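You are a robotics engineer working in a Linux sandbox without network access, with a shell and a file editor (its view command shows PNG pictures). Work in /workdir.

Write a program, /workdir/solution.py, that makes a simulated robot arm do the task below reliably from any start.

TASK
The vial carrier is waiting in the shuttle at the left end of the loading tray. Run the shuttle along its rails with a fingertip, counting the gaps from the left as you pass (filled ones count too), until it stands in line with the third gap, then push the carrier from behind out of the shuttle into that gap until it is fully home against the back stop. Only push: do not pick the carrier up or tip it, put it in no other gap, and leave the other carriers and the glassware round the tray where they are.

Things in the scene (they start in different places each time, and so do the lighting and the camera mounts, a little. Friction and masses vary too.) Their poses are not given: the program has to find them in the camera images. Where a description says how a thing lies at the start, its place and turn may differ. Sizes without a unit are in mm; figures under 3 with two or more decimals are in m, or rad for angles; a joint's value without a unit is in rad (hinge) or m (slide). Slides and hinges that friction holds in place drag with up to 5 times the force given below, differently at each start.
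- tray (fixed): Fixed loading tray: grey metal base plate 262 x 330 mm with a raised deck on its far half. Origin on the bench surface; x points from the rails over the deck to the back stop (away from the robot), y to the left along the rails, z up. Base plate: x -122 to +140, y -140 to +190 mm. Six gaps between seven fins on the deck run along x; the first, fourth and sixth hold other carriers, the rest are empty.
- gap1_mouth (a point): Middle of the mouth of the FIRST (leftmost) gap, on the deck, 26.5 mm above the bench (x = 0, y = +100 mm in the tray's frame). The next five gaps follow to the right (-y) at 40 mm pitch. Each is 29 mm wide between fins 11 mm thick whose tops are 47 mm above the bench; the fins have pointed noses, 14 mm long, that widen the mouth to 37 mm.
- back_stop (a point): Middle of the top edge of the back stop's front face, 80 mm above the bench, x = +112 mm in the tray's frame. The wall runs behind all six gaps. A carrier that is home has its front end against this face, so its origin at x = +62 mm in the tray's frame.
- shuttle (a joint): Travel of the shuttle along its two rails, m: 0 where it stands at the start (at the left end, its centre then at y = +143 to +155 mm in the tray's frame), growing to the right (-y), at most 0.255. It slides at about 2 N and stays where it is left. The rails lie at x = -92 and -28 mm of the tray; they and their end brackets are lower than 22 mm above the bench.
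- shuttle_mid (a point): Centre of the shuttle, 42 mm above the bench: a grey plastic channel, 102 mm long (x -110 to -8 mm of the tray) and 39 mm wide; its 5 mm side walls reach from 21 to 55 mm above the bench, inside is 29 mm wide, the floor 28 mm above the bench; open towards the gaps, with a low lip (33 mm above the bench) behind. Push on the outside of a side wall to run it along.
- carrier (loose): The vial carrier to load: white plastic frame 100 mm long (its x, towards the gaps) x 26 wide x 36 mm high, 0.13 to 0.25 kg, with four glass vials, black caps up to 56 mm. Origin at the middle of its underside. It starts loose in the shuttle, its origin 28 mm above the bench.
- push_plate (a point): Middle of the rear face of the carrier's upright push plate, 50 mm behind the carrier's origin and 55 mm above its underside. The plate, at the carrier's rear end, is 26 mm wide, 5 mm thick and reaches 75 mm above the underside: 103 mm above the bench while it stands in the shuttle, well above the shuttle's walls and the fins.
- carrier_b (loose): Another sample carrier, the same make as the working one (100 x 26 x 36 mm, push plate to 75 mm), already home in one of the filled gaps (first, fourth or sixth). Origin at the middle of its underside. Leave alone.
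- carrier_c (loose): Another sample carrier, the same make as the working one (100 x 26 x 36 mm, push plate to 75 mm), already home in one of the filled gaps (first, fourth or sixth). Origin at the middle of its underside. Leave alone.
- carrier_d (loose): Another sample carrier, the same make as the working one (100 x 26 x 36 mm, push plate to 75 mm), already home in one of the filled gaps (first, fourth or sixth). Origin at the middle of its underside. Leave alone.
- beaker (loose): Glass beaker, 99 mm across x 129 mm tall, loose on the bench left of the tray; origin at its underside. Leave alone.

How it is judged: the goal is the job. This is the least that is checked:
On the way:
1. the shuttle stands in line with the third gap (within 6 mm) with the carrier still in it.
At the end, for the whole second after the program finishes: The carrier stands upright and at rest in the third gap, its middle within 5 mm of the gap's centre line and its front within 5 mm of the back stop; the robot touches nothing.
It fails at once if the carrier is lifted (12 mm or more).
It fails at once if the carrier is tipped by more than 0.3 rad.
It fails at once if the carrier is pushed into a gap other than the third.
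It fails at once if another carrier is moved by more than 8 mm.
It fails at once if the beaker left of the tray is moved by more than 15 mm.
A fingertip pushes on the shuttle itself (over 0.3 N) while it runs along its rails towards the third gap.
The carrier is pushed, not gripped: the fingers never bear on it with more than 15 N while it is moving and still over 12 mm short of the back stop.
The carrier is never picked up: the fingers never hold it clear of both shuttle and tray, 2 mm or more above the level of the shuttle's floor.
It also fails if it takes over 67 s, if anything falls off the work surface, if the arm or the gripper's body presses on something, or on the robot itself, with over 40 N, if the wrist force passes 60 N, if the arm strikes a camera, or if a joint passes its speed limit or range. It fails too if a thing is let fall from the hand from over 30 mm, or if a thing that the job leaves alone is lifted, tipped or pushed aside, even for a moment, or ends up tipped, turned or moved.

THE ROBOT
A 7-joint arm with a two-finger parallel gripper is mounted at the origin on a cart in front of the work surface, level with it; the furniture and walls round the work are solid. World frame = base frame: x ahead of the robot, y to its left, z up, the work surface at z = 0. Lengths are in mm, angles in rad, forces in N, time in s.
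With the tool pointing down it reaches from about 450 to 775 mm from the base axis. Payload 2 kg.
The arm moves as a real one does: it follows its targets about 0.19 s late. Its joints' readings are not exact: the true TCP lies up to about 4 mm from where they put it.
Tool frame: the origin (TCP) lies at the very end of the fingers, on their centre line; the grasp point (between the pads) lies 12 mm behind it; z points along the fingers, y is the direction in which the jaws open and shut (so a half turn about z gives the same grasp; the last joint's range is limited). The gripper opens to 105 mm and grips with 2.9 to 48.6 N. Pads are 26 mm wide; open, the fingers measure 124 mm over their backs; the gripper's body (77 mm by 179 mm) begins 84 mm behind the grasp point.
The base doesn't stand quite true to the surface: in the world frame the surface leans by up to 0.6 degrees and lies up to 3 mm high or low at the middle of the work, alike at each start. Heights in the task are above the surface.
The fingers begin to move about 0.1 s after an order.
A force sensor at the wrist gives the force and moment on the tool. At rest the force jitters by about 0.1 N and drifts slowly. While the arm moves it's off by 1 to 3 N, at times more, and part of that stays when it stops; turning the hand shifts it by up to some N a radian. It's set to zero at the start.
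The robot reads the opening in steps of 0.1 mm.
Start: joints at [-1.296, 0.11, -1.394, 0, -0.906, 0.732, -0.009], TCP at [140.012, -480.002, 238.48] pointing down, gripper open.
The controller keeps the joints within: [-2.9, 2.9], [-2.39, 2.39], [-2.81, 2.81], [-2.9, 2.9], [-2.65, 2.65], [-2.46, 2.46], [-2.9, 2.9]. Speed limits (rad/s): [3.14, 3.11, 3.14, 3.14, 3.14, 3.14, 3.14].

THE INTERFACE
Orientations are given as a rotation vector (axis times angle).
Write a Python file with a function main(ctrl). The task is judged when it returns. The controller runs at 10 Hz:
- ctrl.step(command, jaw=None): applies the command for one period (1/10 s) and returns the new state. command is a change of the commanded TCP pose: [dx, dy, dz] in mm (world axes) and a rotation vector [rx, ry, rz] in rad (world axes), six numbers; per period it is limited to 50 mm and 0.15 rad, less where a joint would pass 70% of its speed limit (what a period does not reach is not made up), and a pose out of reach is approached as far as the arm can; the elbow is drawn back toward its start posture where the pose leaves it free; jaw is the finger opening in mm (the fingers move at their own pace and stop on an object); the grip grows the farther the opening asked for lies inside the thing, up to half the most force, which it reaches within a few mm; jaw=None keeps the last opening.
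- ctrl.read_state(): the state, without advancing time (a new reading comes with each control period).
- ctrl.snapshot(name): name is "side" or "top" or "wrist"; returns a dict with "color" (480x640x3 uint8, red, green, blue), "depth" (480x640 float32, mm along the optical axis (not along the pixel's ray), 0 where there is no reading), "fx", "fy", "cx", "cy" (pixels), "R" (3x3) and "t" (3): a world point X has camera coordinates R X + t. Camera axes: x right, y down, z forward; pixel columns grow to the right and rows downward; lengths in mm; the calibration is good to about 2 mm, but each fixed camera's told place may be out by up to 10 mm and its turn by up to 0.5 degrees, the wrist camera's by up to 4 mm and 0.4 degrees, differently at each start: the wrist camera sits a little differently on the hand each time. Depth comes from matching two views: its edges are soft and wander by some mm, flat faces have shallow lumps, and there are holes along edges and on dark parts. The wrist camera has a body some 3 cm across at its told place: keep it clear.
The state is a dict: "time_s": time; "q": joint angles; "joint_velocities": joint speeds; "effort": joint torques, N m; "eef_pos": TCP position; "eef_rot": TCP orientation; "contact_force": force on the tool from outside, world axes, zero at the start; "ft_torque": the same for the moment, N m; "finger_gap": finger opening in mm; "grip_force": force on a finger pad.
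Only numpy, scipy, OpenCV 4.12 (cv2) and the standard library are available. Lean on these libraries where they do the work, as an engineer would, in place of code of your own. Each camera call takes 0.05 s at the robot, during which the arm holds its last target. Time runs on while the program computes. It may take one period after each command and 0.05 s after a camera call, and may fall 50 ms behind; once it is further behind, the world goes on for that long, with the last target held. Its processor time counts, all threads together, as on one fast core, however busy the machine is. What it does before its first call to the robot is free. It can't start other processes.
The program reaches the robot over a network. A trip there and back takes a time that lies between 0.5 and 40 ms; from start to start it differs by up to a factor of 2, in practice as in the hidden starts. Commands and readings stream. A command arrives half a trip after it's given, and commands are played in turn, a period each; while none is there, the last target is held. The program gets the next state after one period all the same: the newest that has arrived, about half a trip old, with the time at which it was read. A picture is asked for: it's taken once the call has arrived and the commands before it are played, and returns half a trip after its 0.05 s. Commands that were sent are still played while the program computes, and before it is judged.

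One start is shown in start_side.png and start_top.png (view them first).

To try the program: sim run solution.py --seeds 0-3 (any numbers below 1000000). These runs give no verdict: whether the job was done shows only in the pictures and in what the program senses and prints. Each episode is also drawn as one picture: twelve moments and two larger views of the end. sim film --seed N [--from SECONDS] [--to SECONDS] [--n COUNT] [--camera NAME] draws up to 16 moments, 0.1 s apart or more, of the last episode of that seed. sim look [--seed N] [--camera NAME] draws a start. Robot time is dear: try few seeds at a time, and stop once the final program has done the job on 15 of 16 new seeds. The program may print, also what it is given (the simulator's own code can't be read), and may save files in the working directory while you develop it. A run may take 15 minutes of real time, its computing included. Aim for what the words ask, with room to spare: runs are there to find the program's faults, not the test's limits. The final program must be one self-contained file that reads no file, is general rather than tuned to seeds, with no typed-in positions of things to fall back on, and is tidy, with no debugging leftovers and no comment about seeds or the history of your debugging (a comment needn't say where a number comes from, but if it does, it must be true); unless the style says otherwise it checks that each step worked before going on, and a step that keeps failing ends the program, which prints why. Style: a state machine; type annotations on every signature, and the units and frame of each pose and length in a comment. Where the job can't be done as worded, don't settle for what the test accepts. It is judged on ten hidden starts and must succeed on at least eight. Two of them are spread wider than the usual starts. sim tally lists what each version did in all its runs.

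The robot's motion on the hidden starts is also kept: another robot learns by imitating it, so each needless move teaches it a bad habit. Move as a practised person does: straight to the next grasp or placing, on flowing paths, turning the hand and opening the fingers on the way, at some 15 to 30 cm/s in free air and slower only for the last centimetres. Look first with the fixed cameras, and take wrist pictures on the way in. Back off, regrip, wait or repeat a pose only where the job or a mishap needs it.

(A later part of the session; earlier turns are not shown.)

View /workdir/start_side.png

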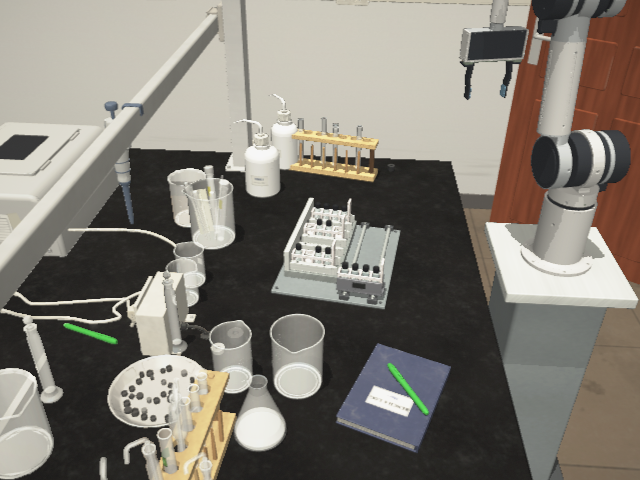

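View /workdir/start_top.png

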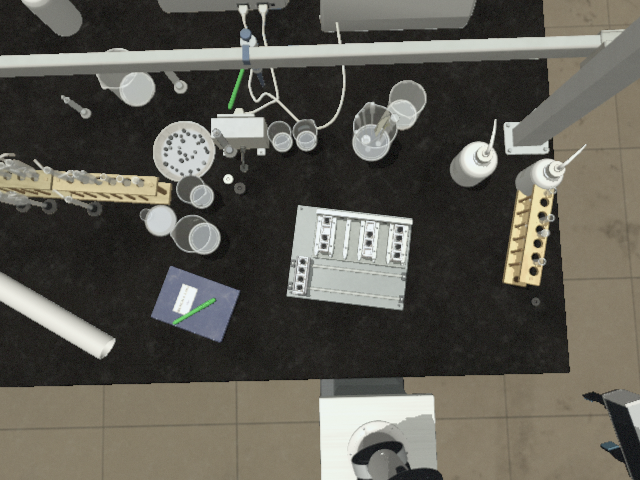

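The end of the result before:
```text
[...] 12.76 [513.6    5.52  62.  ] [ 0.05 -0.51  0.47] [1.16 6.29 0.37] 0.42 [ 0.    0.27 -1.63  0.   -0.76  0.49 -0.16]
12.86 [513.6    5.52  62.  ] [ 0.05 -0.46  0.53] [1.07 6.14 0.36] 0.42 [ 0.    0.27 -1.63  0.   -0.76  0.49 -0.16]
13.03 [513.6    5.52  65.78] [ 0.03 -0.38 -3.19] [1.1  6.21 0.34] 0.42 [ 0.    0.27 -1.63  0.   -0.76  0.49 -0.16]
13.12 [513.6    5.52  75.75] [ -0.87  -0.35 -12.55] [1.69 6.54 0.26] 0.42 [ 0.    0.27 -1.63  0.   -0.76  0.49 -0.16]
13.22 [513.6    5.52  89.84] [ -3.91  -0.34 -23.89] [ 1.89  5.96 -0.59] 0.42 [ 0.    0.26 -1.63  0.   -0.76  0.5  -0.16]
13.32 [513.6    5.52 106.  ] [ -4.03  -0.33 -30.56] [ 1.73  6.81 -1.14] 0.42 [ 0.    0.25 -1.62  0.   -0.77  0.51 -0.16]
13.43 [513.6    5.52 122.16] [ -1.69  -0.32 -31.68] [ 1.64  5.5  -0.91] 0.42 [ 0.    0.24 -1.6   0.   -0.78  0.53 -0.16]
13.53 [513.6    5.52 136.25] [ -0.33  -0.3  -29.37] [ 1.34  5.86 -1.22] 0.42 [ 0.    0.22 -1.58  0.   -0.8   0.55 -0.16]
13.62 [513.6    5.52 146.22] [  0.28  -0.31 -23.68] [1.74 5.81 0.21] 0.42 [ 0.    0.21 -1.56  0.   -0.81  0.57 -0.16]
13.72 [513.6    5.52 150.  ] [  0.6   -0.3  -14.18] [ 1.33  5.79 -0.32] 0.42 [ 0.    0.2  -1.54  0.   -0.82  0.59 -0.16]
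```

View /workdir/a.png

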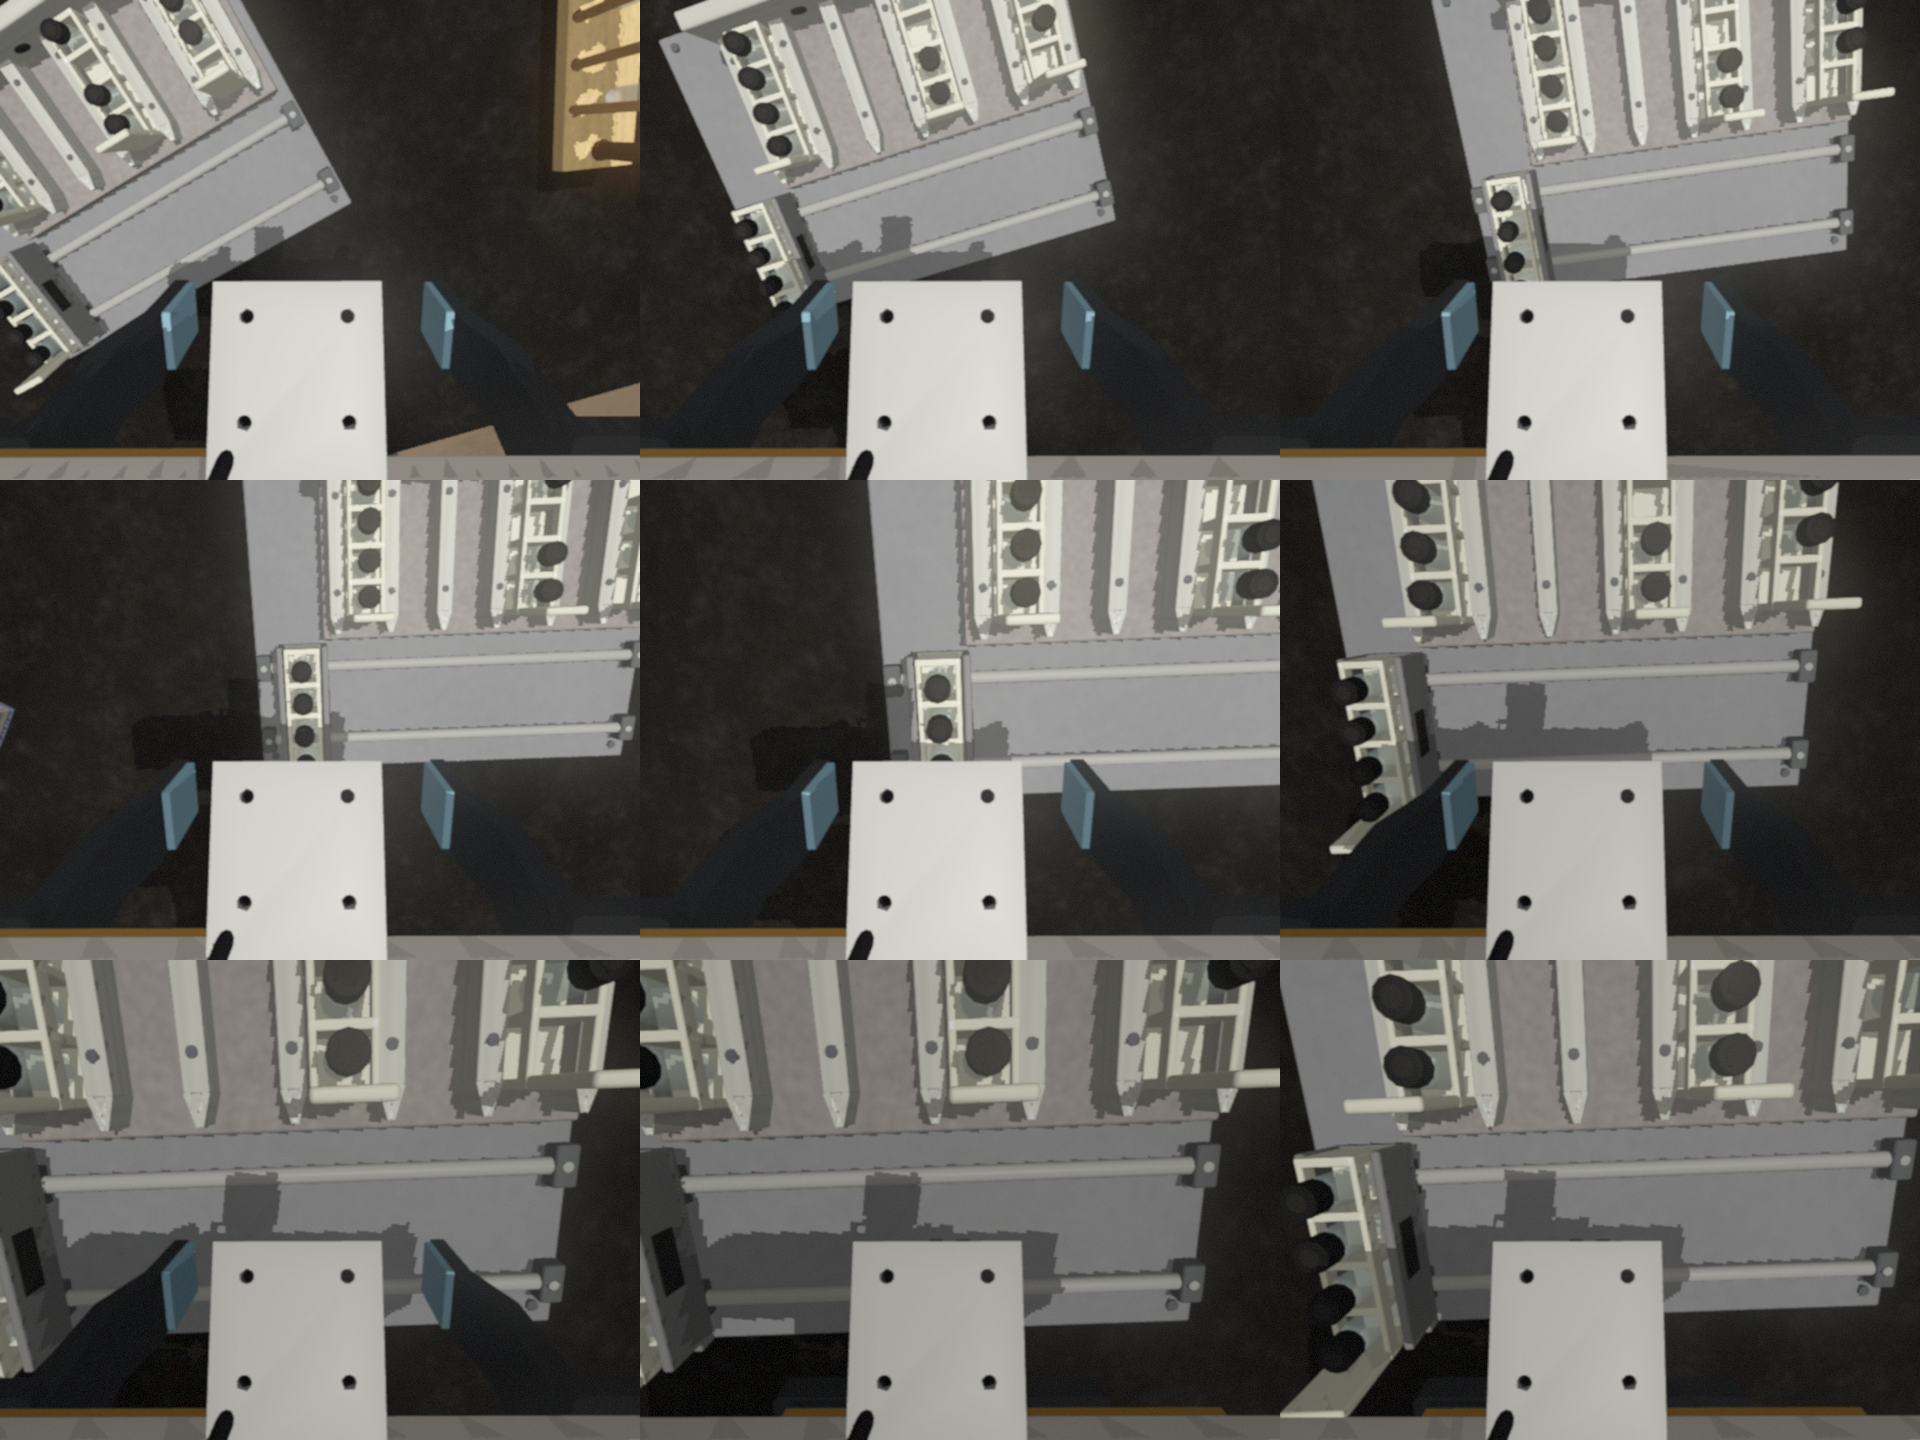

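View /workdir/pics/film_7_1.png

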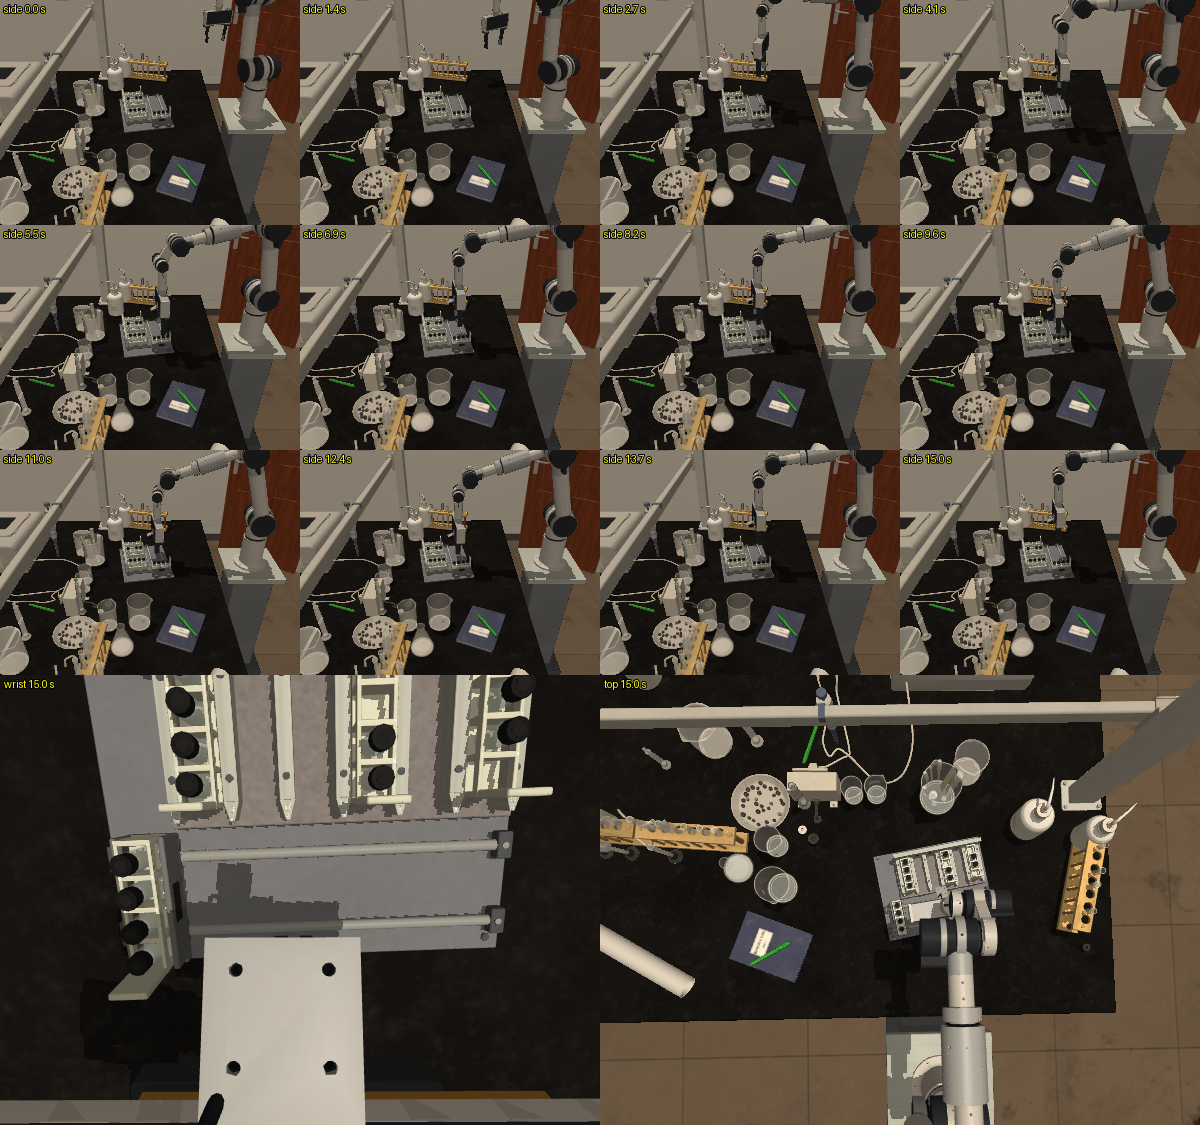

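```bash
cd /workdir; cat > fit.py <<'E'
import pickle,glob,numpy as np,cv2
from scipy.optimize import least_squares
np.set_printoptions(precision=2,suppress=True,linewidth=200)
def W(p,P):
    c,s=np.cos(p[3]),np.sin(p[3]); return P@np.array([[c,s,0],[-s,c,0],[0,0,1]])+p[:3]
def proj(c,X):
    Y=X@c['R'].T+c['t']; return np.stack([Y[...,0]/Y[...,2]*c['fx']+c['cx'],Y[...,1]/Y[...,2]*c['fy']+c['cy']],-1)
H=6.
P=[];N=[]
for y in np.arange(-132,185,6): P.append((-122,y,H));N.append((-1,0,0))
for x in np.arange(-114,135,6): P+=[(x,190,H),(x,-140,H)];N+=[(0,1,0),(0,-1,0)]
P=np.array(P,float);N=np.array(N,float)
def outline(c,p,R):
    g=np.log(cv2.cvtColor(c['color'],cv2.COLOR_RGB2GRAY).astype('f4')+20)
    g=cv2.cvtColor(c['color'],cv2.COLOR_RGB2GRAY).astype('f4')
    s=np.arange(-R,R+.1,.5)
    uv=proj(c,W(p,P[:,None]+N[:,None]*s[None,:,None])).astype('f4')
    I=cv2.remap(g,uv[...,0],uv[...,1],cv2.INTER_LINEAR,borderMode=cv2.BORDER_REPLICATE)
    ok=(uv[...,0]>2)&(uv[...,0]<637)&(uv[...,1]>2)&(uv[...,1]<262)
    I=cv2.GaussianBlur(I,(0,1),1.5); 
    G=-np.gradient(I,axis=1)/(np.roll(I,-4,1)+15)*ok
    k=G.argmax(1); i=np.arange(len(P)); m=(G[i,k]>.1)&(k>0)&(k<len(s)-1)
    q=uv[i,k][m]; ray=np.c_[(q[:,0]-c['cx'])/c['fx'],(q[:,1]-c['cy'])/c['fy'],np.ones(len(q))]@c['R']; C=-c['R'].T@c['t']
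    def res(p):
        X=C+ray*((p[2]+H-C[2])/ray[:,2])[:,None]
        return ((X-W(p,P[m]))*(W(p,N[m])-p[:3])).sum(1)
    r=least_squares(lambda p:np.r_[res(p),p[2]/10],p,loss='cauchy',f_scale=max(R/10,.5),x_scale=[1,1,1,.01])
    return r.x,(abs(res(r.x))<1).sum(),m.sum()
def ortho(c,p,z,S=4,b=(-130,145,-150,200)):
    x,y=np.meshgrid(np.arange(b[1],b[0],-1/S),np.arange(b[3],b[2],-1/S),indexing='ij')
    uv=proj(c,W(p,np.stack([x,y,x*0+z],-1))).astype('f4')
    return cv2.remap(c['color'],uv[...,0],uv[...,1],cv2.INTER_CUBIC)[...,::-1].copy()
if __name__=='__main__':
  ims=[]
  for f in sorted(glob.glob('data/s_*')):
    d=pickle.load(open(f,'rb')); x,y,yaw=d['tray']; print(f,d['tray'])
    for n,(k,c,s) in enumerate(d['shots'][1:]):
        p=np.array([x,y,0,yaw])
        for R in (30,8,4): p,a,b=outline(c,p,R)
        v,u=np.mgrid[:260:2,:640:2]; z=c['depth'][:260:2,::2]
        X=(np.stack([(u-c['cx'])/c['fx']*z,(v-c['cy'])/c['fy']*z,z],-1)[z>0]-c['t'])@c['R']
        T=W(np.r_[0,0,0,-p[3]],X-p[:3]); 
        md=lambda a,b,c_,d_:np.median(T[(T[:,0]>a)&(T[:,0]<b)&(T[:,1]>c_)&(T[:,1]<d_),2])
        print(k,p[:3],round(np.degrees(p[3]),2),a,b,np.array([md(-75,-45,-100,80),md(20,80,14,26),md(20,80,38,42),md(-50,50,-250,-170)]))
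        if n in (1,5): ims.append(ortho(c,p,47,3))
  cv2.imwrite('a.png',np.vstack([np.hstack(ims[i:i+2]) for i in (0,2,4)]))
E
python3 fit.py 2>&1 | grep -v -i -e warn -e 'return _meth' -e 'ret = '
```

View /workdir/a.png

```text
data/s_133084.pkl (575.0, -5.0, np.float64(0.15707963267948966))
move [579.46 -16.59  -0.  ] 11.34 50 50 [ 9.33 27.97 48.43  0.74]
move [581.09 -16.93   3.88] 11.41 68 74 [ 5.57 24.14 44.58 -2.84]
move [585.23 -18.8   10.48] 11.1 53 60 [-0.88 17.49 37.87 -9.19]
hold [878.86  41.64  -0.  ] 11.33 0 0 [nan nan nan nan]
hold [380.95 -56.86   0.04] 11.25 12 12 [nan nan nan nan]
hold [646.17  -8.48  10.02] 11.08 30 35 [18.79 17.93 24.68 -8.62]
hold [563.16 107.65   0.37] 10.52 3 6 [ 9.78   nan   nan 29.34]
hold [569.01  18.05  -0.  ] -16.36 1 1 [11.9  33.6  28.76  2.39]
hold [371.34 -70.06  -0.  ] 14.19 0 0 [nan nan nan nan]
data/s_135426.pkl (555.0, -85.0, np.float64(-0.20943951023931956))
move [ 728.18 -115.66    0.09] -10.04 13 14 [76.16  6.39  5.51   nan]
move [309.61 -41.93   0.  ] -9.98 0 0 [nan nan nan nan]
move [212.58 -22.2    0.  ] -10.58 0 0 [nan nan nan nan]
hold [591.19 -92.     4.66] -10.04 47 50 [ 9.65 26.79 47.27   nan]
hold [1057.26 -175.14   -0.  ] -10.21 0 0 [nan nan nan nan]
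hold [508.18 -80.08   9.49] -10.21 37 44 [  nan 21.39 41.19 -5.58]
hold [565.61  32.78  -0.  ] -4.13 2 2 [12.64   nan   nan 42.62]
hold [587.33 -67.17  -0.  ] -10.91 2 2 [13.29 51.19 31.07  3.66]
hold [ 675.16 -105.55    2.39] -10.28 9 15 [41.15   nan   nan   nan]
data/s_141186.pkl (570.0, 0.0, np.float64(-0.15707963267948966))
move [675.18 -20.12   0.13] -8.59 24 24 [42.11  0.45  0.27  1.19]
move [201.    50.52   0.  ] -8.51 0 0 [nan nan nan nan]
move [997.03 -81.36   0.  ] -9.88 0 0 [nan nan nan nan]
hold [599.3  -10.28   4.8 ] -8.65 44 45 [ 7.82 24.43 44.67   nan]
hold [543.93  -0.43   0.17] -8.78 29 29 [10.14 28.65 49.14   nan]
hold [625.56 -17.3    7.77] -8.88 39 46 [21.79 20.3  38.9  -5.47]
hold [633.05 111.06  -0.  ] -7.46 2 2 [27.38   nan   nan 48.24]
hold [537.07 125.24  -0.  ] -8.78 2 2 [  nan 10.31   nan 17.18]
hold [762.63 -34.48   0.  ] -9.12 2 2 [nan nan nan nan]
```

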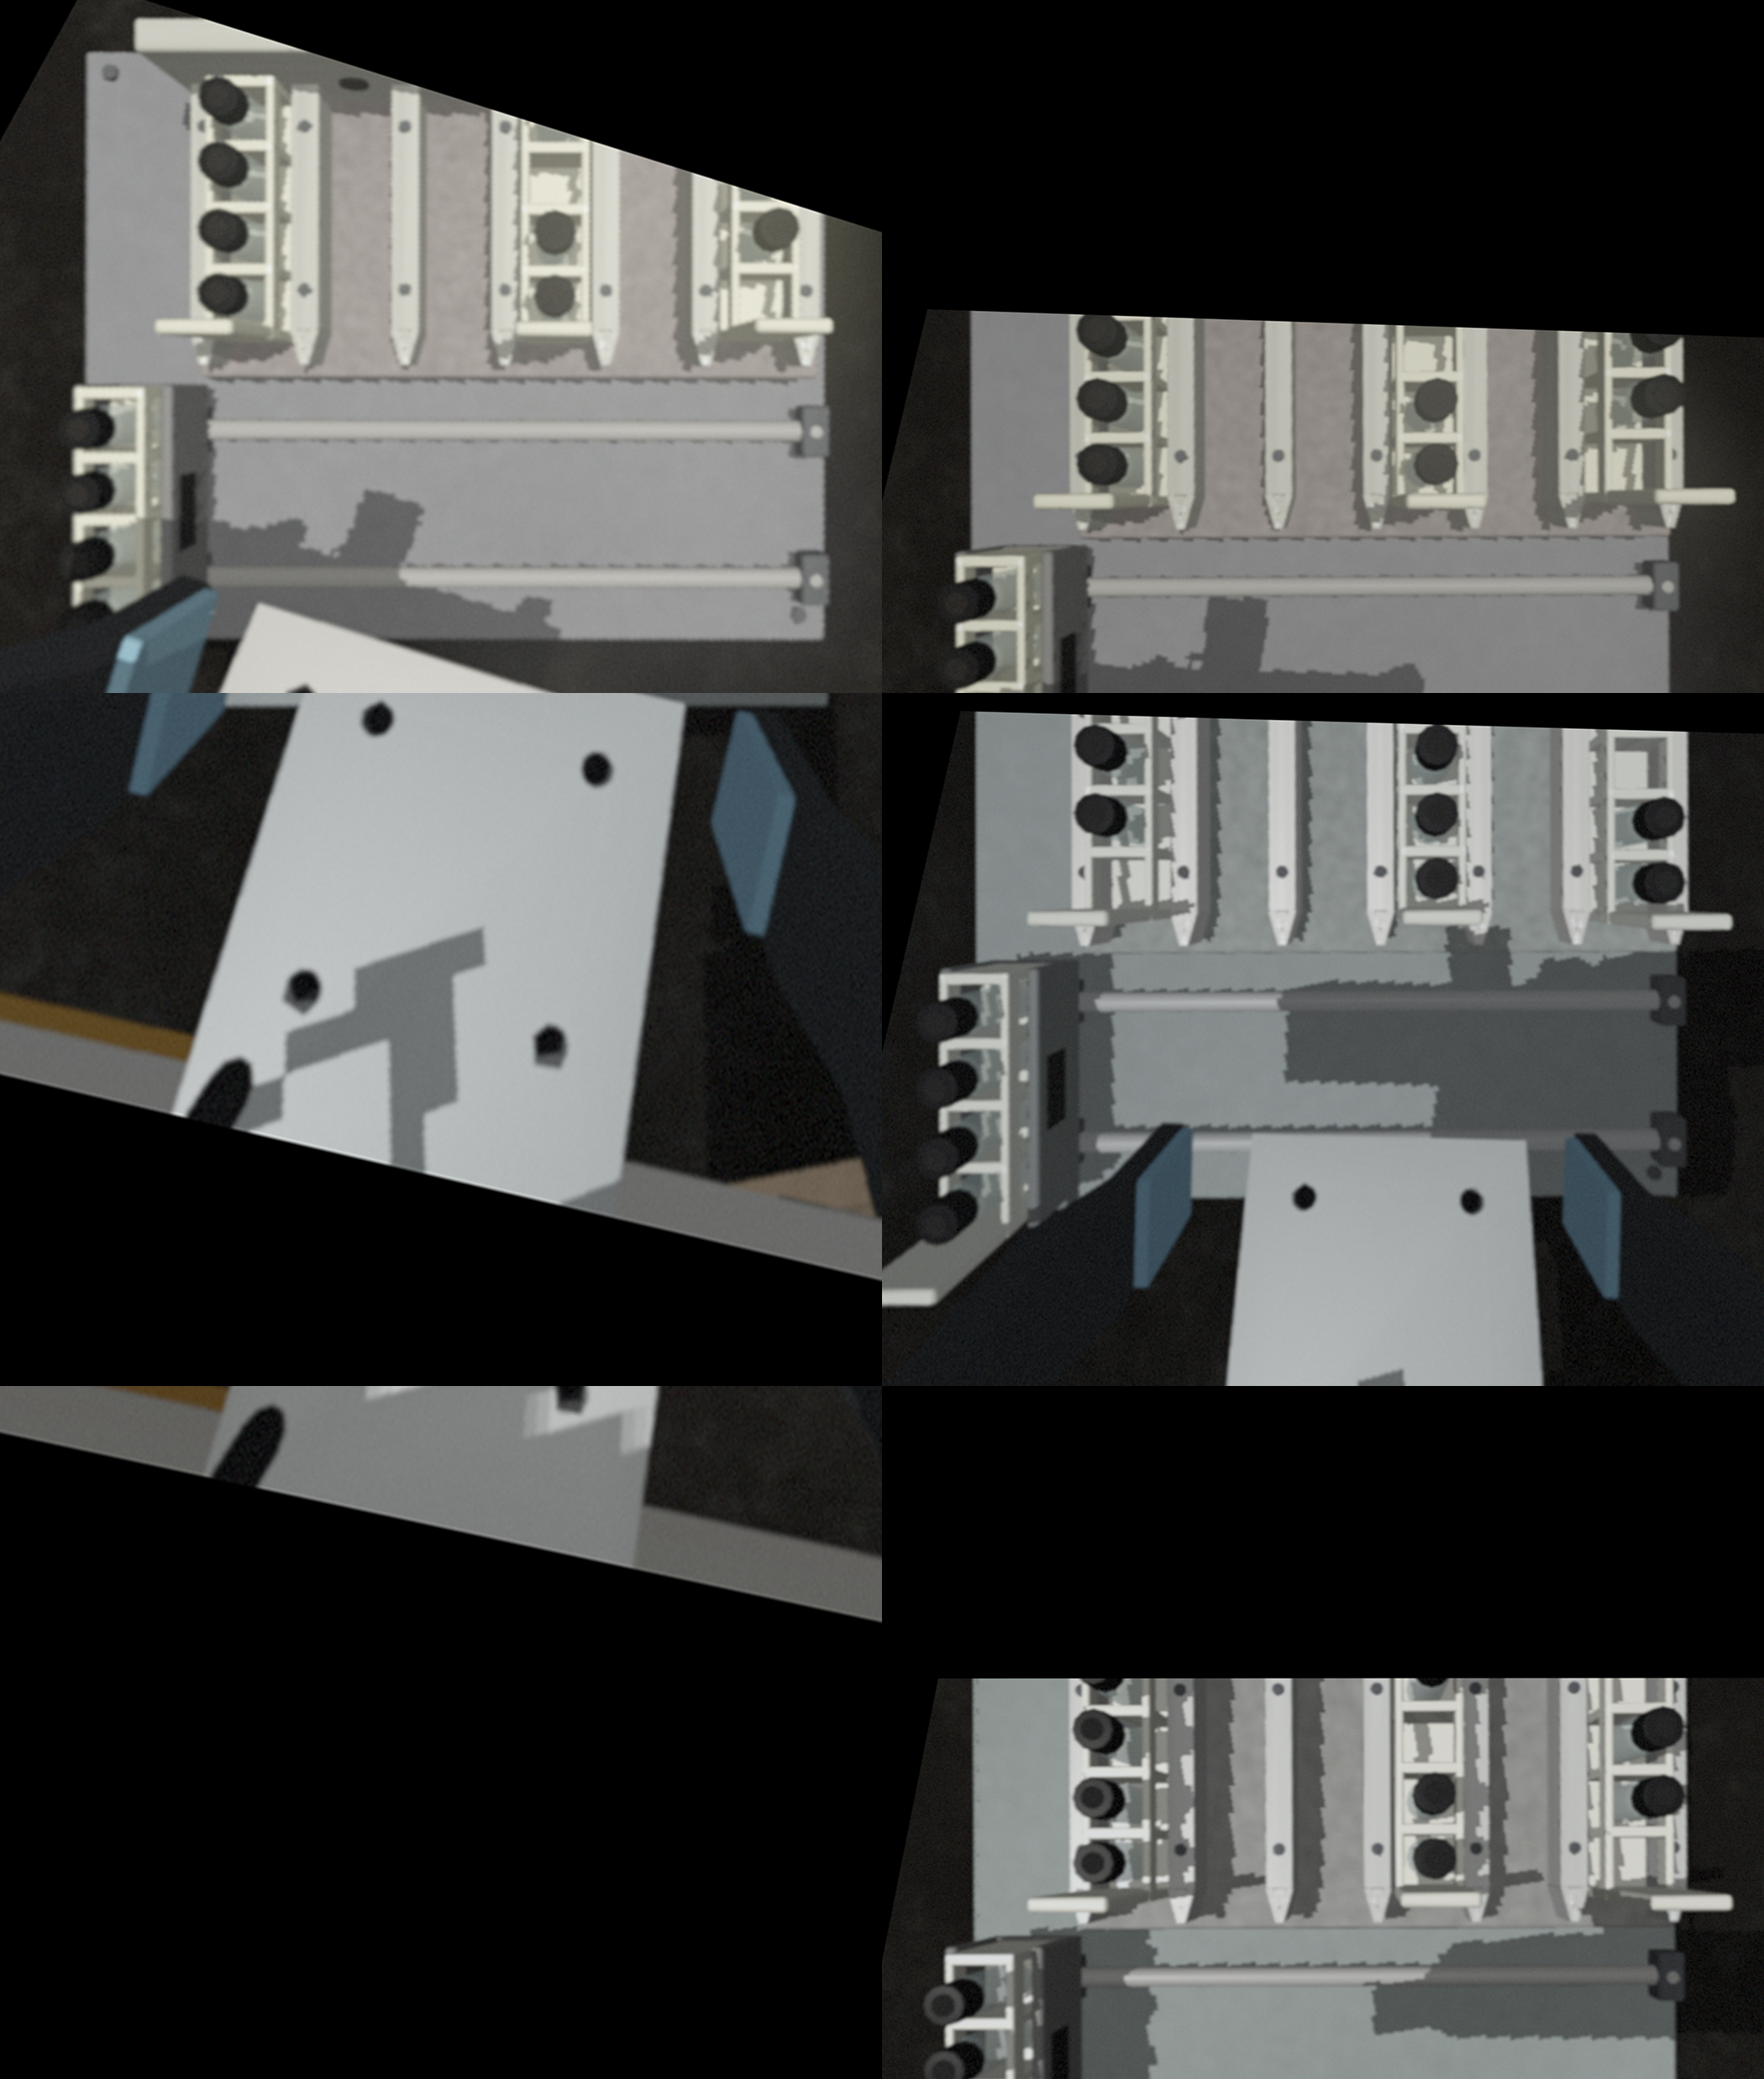

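```bash
cd /workdir; cat > fit2.py <<'E'
from fit import *
import time
def cloud(c,st=2):
    v,u=np.mgrid[:480:st,:640:st]; z=c['depth'][::st,::st]; m=(z>0)&(v<262); z=z[m]
    return (np.stack([(u[m]-c['cx'])/c['fx']*z,(v[m]-c['cy'])/c['fy']*z,z],-1)-c['t'])@c['R']
def toT(p,X): return W(np.r_[0,0,0,-p[3]],X-p[:3])
C=2.5
def model(b):
    x,y=np.meshgrid(np.arange(b[0],b[1],C)+C/2,np.arange(b[2],b[3],C)+C/2,indexing='ij'); h=np.zeros(x.shape,'f4')
    boxes=[(-122,140,-140,190,8),(-96,-88,-135,185,18),(-32,-24,-135,185,18),(-4,112,-126,126,26.5)]+[(5,112,g-5.5,g+5.5,47) for g in range(-120,121,40)]+[(112,122,-126,126,80),(-110,-8,130,168,62)]+[(12,112,g-14,g+14,62) for g in (100,-20,-100)]
    for x0,x1,y0,y1,z in boxes: h[(x>=x0)&(x<=x1)&(y>=y0)&(y<=y1)]=z
    return cv2.GaussianBlur(h,(0,0),1)
B=(-150,160,-170,220);R=50
M=model((B[0]-R,B[1]+R,B[2]-R,B[3]+R))
def hmap(T):
    n,m=int((B[1]-B[0])/C),int((B[3]-B[2])/C)
    i=np.floor((T[:,0]-B[0])/C).astype(int); j=np.floor((T[:,1]-B[2])/C).astype(int); k=(i>=0)&(i<n)&(j>=0)&(j<m)
    idx=i[k]*m+j[k]; cnt=np.bincount(idx,minlength=n*m)
    return (np.bincount(idx,T[k,2],n*m)/np.maximum(cnt,1)).reshape(n,m).astype('f4'),(cnt>0).reshape(n,m).astype('f4')
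def match(c,p):
    X=cloud(c); out=[]
    for dy in np.radians([-3,-1.5,0,1.5,3]):
        q=p+[0,0,0,dy]; h,m=hmap(toT(q,X))
        s=cv2.matchTemplate(M,h,cv2.TM_SQDIFF,mask=m)/m.sum(); v,_,l,_=cv2.minMaxLoc(s)
        out.append((v**.5,*W(q,np.array([R-l[1]*C,R-l[0]*C,0])),q[3]))
    o=min(out); return np.array(o[1:]),o[0]
S=3
def disc(r,R_):
    a,b=np.mgrid[-R_*S:R_*S+1,-R_*S:R_*S+1]/S; return np.clip((np.hypot(a,b)-r)*2+.5,0,1).astype('f4')
D=disc(2.3,4)
SC=np.array([(x,y,47.) for x in (30,95) for y in range(-120,121,40)],float)
def screws(c,p,r=6):
    g=cv2.cvtColor(c['color'],cv2.COLOR_RGB2GRAY).astype('f4'); o=[]
    a,b=np.mgrid[-(r+4)*S:(r+4)*S+1,-(r+4)*S:(r+4)*S+1]/S; G=np.stack([a,b,0*a],-1)
    for n,s in enumerate(SC):
        uv=proj(c,W(p,s+G)).astype('f4')
        I=cv2.remap(g,uv[...,0],uv[...,1],cv2.INTER_LINEAR)
        if I.std()==0: continue
        m=cv2.matchTemplate(I,D,cv2.TM_CCOEFF_NORMED); _,v,_,l=cv2.minMaxLoc(m)
        if v>.7: o.append((n,v,*uv[l[1]+4*S,l[0]+4*S]))
    return np.array(o).reshape(-1,4)
if __name__=='__main__':
  ims=[]
  for f in sorted(glob.glob('data/s_*')):
    d=pickle.load(open(f,'rb')); x,y,yaw=d['tray']; print(f,d['tray'])
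    p=np.array([x,y,0,yaw]); top=d['shots'][0][1]
    for n,(k,c,s) in enumerate(d['shots'][1:]):
        t=time.process_time()
        p,e=match(c,np.array([x,y,0,yaw])); t1=time.process_time()
        o=screws(c,p); idx=o[:,0].astype(int)
        r=least_squares(lambda q:(proj(c,W(q,SC[idx]))-o[:,2:]).ravel(),p,loss='cauchy',f_scale=1,x_scale=[1,1,1,.01]); q=r.x
        T=toT(q,cloud(c)); md=lambda a,b,c_,d_:np.median(T[(T[:,0]>a)&(T[:,0]<b)&(T[:,1]>c_)&(T[:,1]<d_),2])
        print(k,p[:3],round(np.degrees(p[3]),2),round(e,1),'|',q[:3],round(np.degrees(q[3]),2),len(o),(idx>6).sum(),round(o[:,1].min(),2),round(abs(r.fun).max(),2),np.array([md(-75,-45,-100,80),md(20,80,14,26),md(20,80,38,42)]),round(t1-t,3),round(time.process_time()-t1,3))
        if n in (3,5): ims.append(ortho(c,q,47 if n==5 else 64,3))
  cv2.imwrite('a.png',np.vstack([np.hstack(ims[i:i+2]) for i in (0,2)]))
E
python3 fit2.py 2>&1 | grep -v -i -e warn -e 'return _meth' -e 'ret = '
```

View /workdir/a.png

```text
data/s_133084.pkl (575.0, -5.0, np.float64(0.15707963267948966))
move [579.28 -14.38   0.  ] 10.5 7.0 | [580.03 -16.23   2.84] 11.31 8 3 0.84 0.82 [ 6.52 25.12 45.63] 0.018 0.01
move [579.28 -14.38   0.  ] 10.5 7.8 | [581.14 -16.96   3.17] 11.28 10 4 0.8 1.09 [ 6.28 24.87 45.31] 0.015 0.008
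move [579.74 -16.84   0.  ] 10.5 7.1 | [582.15 -17.42   2.98] 11.27 8 3 0.85 0.36 [ 6.63 24.96 45.46] 0.015 0.009
hold [580.56 -19.15   0.  ] 12.0 6.8 | [582.83 -17.64   3.13] 11.33 9 4 0.85 0.43 [ 6.54 24.89 45.72] 0.015 0.008
hold [579.74 -16.84   0.  ] 10.5 6.8 | [583.44 -17.57   2.79] 11.44 4 0 0.91 0.23 [ 7.15 25.67 46.19] 0.015 0.007
hold [577.28 -17.29   0.  ] 10.5 8.3 | [581.53 -17.59   2.32] 11.35 5 0 0.87 0.42 [ 7.42 25.84 46.37] 0.014 0.007
hold [578.12 -19.67   0.  ] 12.0 8.7 | [581.83 -17.21   2.62] 11.29 5 0 0.85 0.33 [ 7.37 25.85 46.55] 0.016 0.008
hold [577.28 -17.29   0.  ] 10.5 8.7 | [581.71 -17.33   2.61] 11.34 5 0 0.85 0.37 [ 7.4  25.85 46.61] 0.015 0.008
hold [580.04 -16.71   0.  ] 12.0 8.7 | [582.24 -17.4    2.76] 11.4 4 0 0.85 0.27 [ 7.24 25.63 46.34] 0.015 0.008
data/s_135426.pkl (555.0, -85.0, np.float64(-0.20943951023931956))
move [552.14 -87.08   0.  ] -9.0 12.3 | [550.14 -84.06   4.64] -10.14 11 6 0.74 0.91 [ 8.79 27.95 48.06] 0.014 0.008
move [552.54 -84.54   0.  ] -10.5 11.4 | [551.72 -84.98   4.1 ] -10.12 14 7 0.87 1.08 [ 9.23 27.83 48.25] 0.014 0.007
move [550.54 -81.63   0.  ] -10.5 9.7 | [552.82 -85.7    3.06] -10.12 11 6 0.9 0.31 [10.05 28.69 49.02] 0.014 0.007
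hold [553.   -82.09   0.  ] -10.5 8.8 | [553.77 -86.18   2.71] -10.14 10 5 0.92 0.35 [10.31 28.79 49.29] 0.014 0.008
hold [548.18 -81.     0.  ] -12.0 9.0 | [553.38 -86.06   2.83] -10.38 4 0 0.76 1.0 [ 9.79 28.25 48.64] 0.017 0.009
hold [547.66 -83.44   0.  ] -12.0 9.9 | [552.19 -85.62   4.61] -10.17 5 0 0.75 1.76 [ 8.31 26.78 47.3 ] 0.017 0.009
hold [547.66 -83.44   0.  ] -12.0 10.7 | [552.2  -85.59   3.49] -10.41 4 0 0.78 0.72 [ 8.76 27.45 47.91] 0.016 0.008
hold [547.17 -86.09   0.  ] -10.5 10.7 | [552.43 -85.86   3.6 ] -10.04 5 0 0.9 0.49 [ 8.66 27.33 47.84] 0.018 0.009
hold [550.08 -84.09   0.  ] -10.5 9.6 | [552.98 -85.91   3.18] -10.03 4 0 0.93 0.0 [ 9.15 27.7  48.24] 0.017 0.009
data/s_141186.pkl (570.0, 0.0, np.float64(-0.15707963267948966))
move [559.34  -3.37   0.  ] -9.0 10.3 | [556.52  -0.37   0.41] -8.57 10 5 0.72 1.18 [ 8.8  27.03 46.89] 0.016 0.008
move [559.34  -3.37   0.  ] -9.0 10.4 | [557.49  -2.3    2.46] -8.54 12 6 0.71 0.88 [ 7.27 25.4  45.86] 0.015 0.008
move [557.25  -0.18   0.  ] -10.5 9.5 | [558.47  -3.22   2.85] -8.54 11 6 0.75 0.4 [ 7.13 25.81 46.08] 0.016 0.009
hold [557.26  -0.51   0.  ] -9.0 7.5 | [559.09  -4.08   3.48] -8.58 10 5 0.87 0.35 [ 6.89 25.42 45.8 ] 0.016 0.009
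hold [554.8    0.28   0.  ] -10.5 7.5 | [559.24  -3.64   2.43] -8.69 8 4 0.81 0.74 [ 7.96 26.4  47.  ] 0.017 0.009
hold [554.4   -2.59   0.  ] -9.0 8.7 | [558.31  -3.43   2.11] -8.63 10 5 0.79 0.26 [ 7.47 25.88 46.37] 0.017 0.009
hold [554.4   -2.59   0.  ] -9.0 9.7 | [558.52  -2.95   2.06] -8.67 5 0 0.88 0.34 [  nan 25.81 46.31] 0.017 0.01
hold [552.    -2.67   0.  ] -7.5 10.2 | [558.06  -2.94   2.18] -8.2 3 0 0.88 0.28 [  nan 25.71 46.21] 0.016 0.009
hold [554.79  -0.12   0.  ] -9.0 8.7 | [558.85  -3.06   2.33] -8.66 4 0 0.89 0.33 [ 7.13 25.82 46.4 ] 0.016 0.009
```

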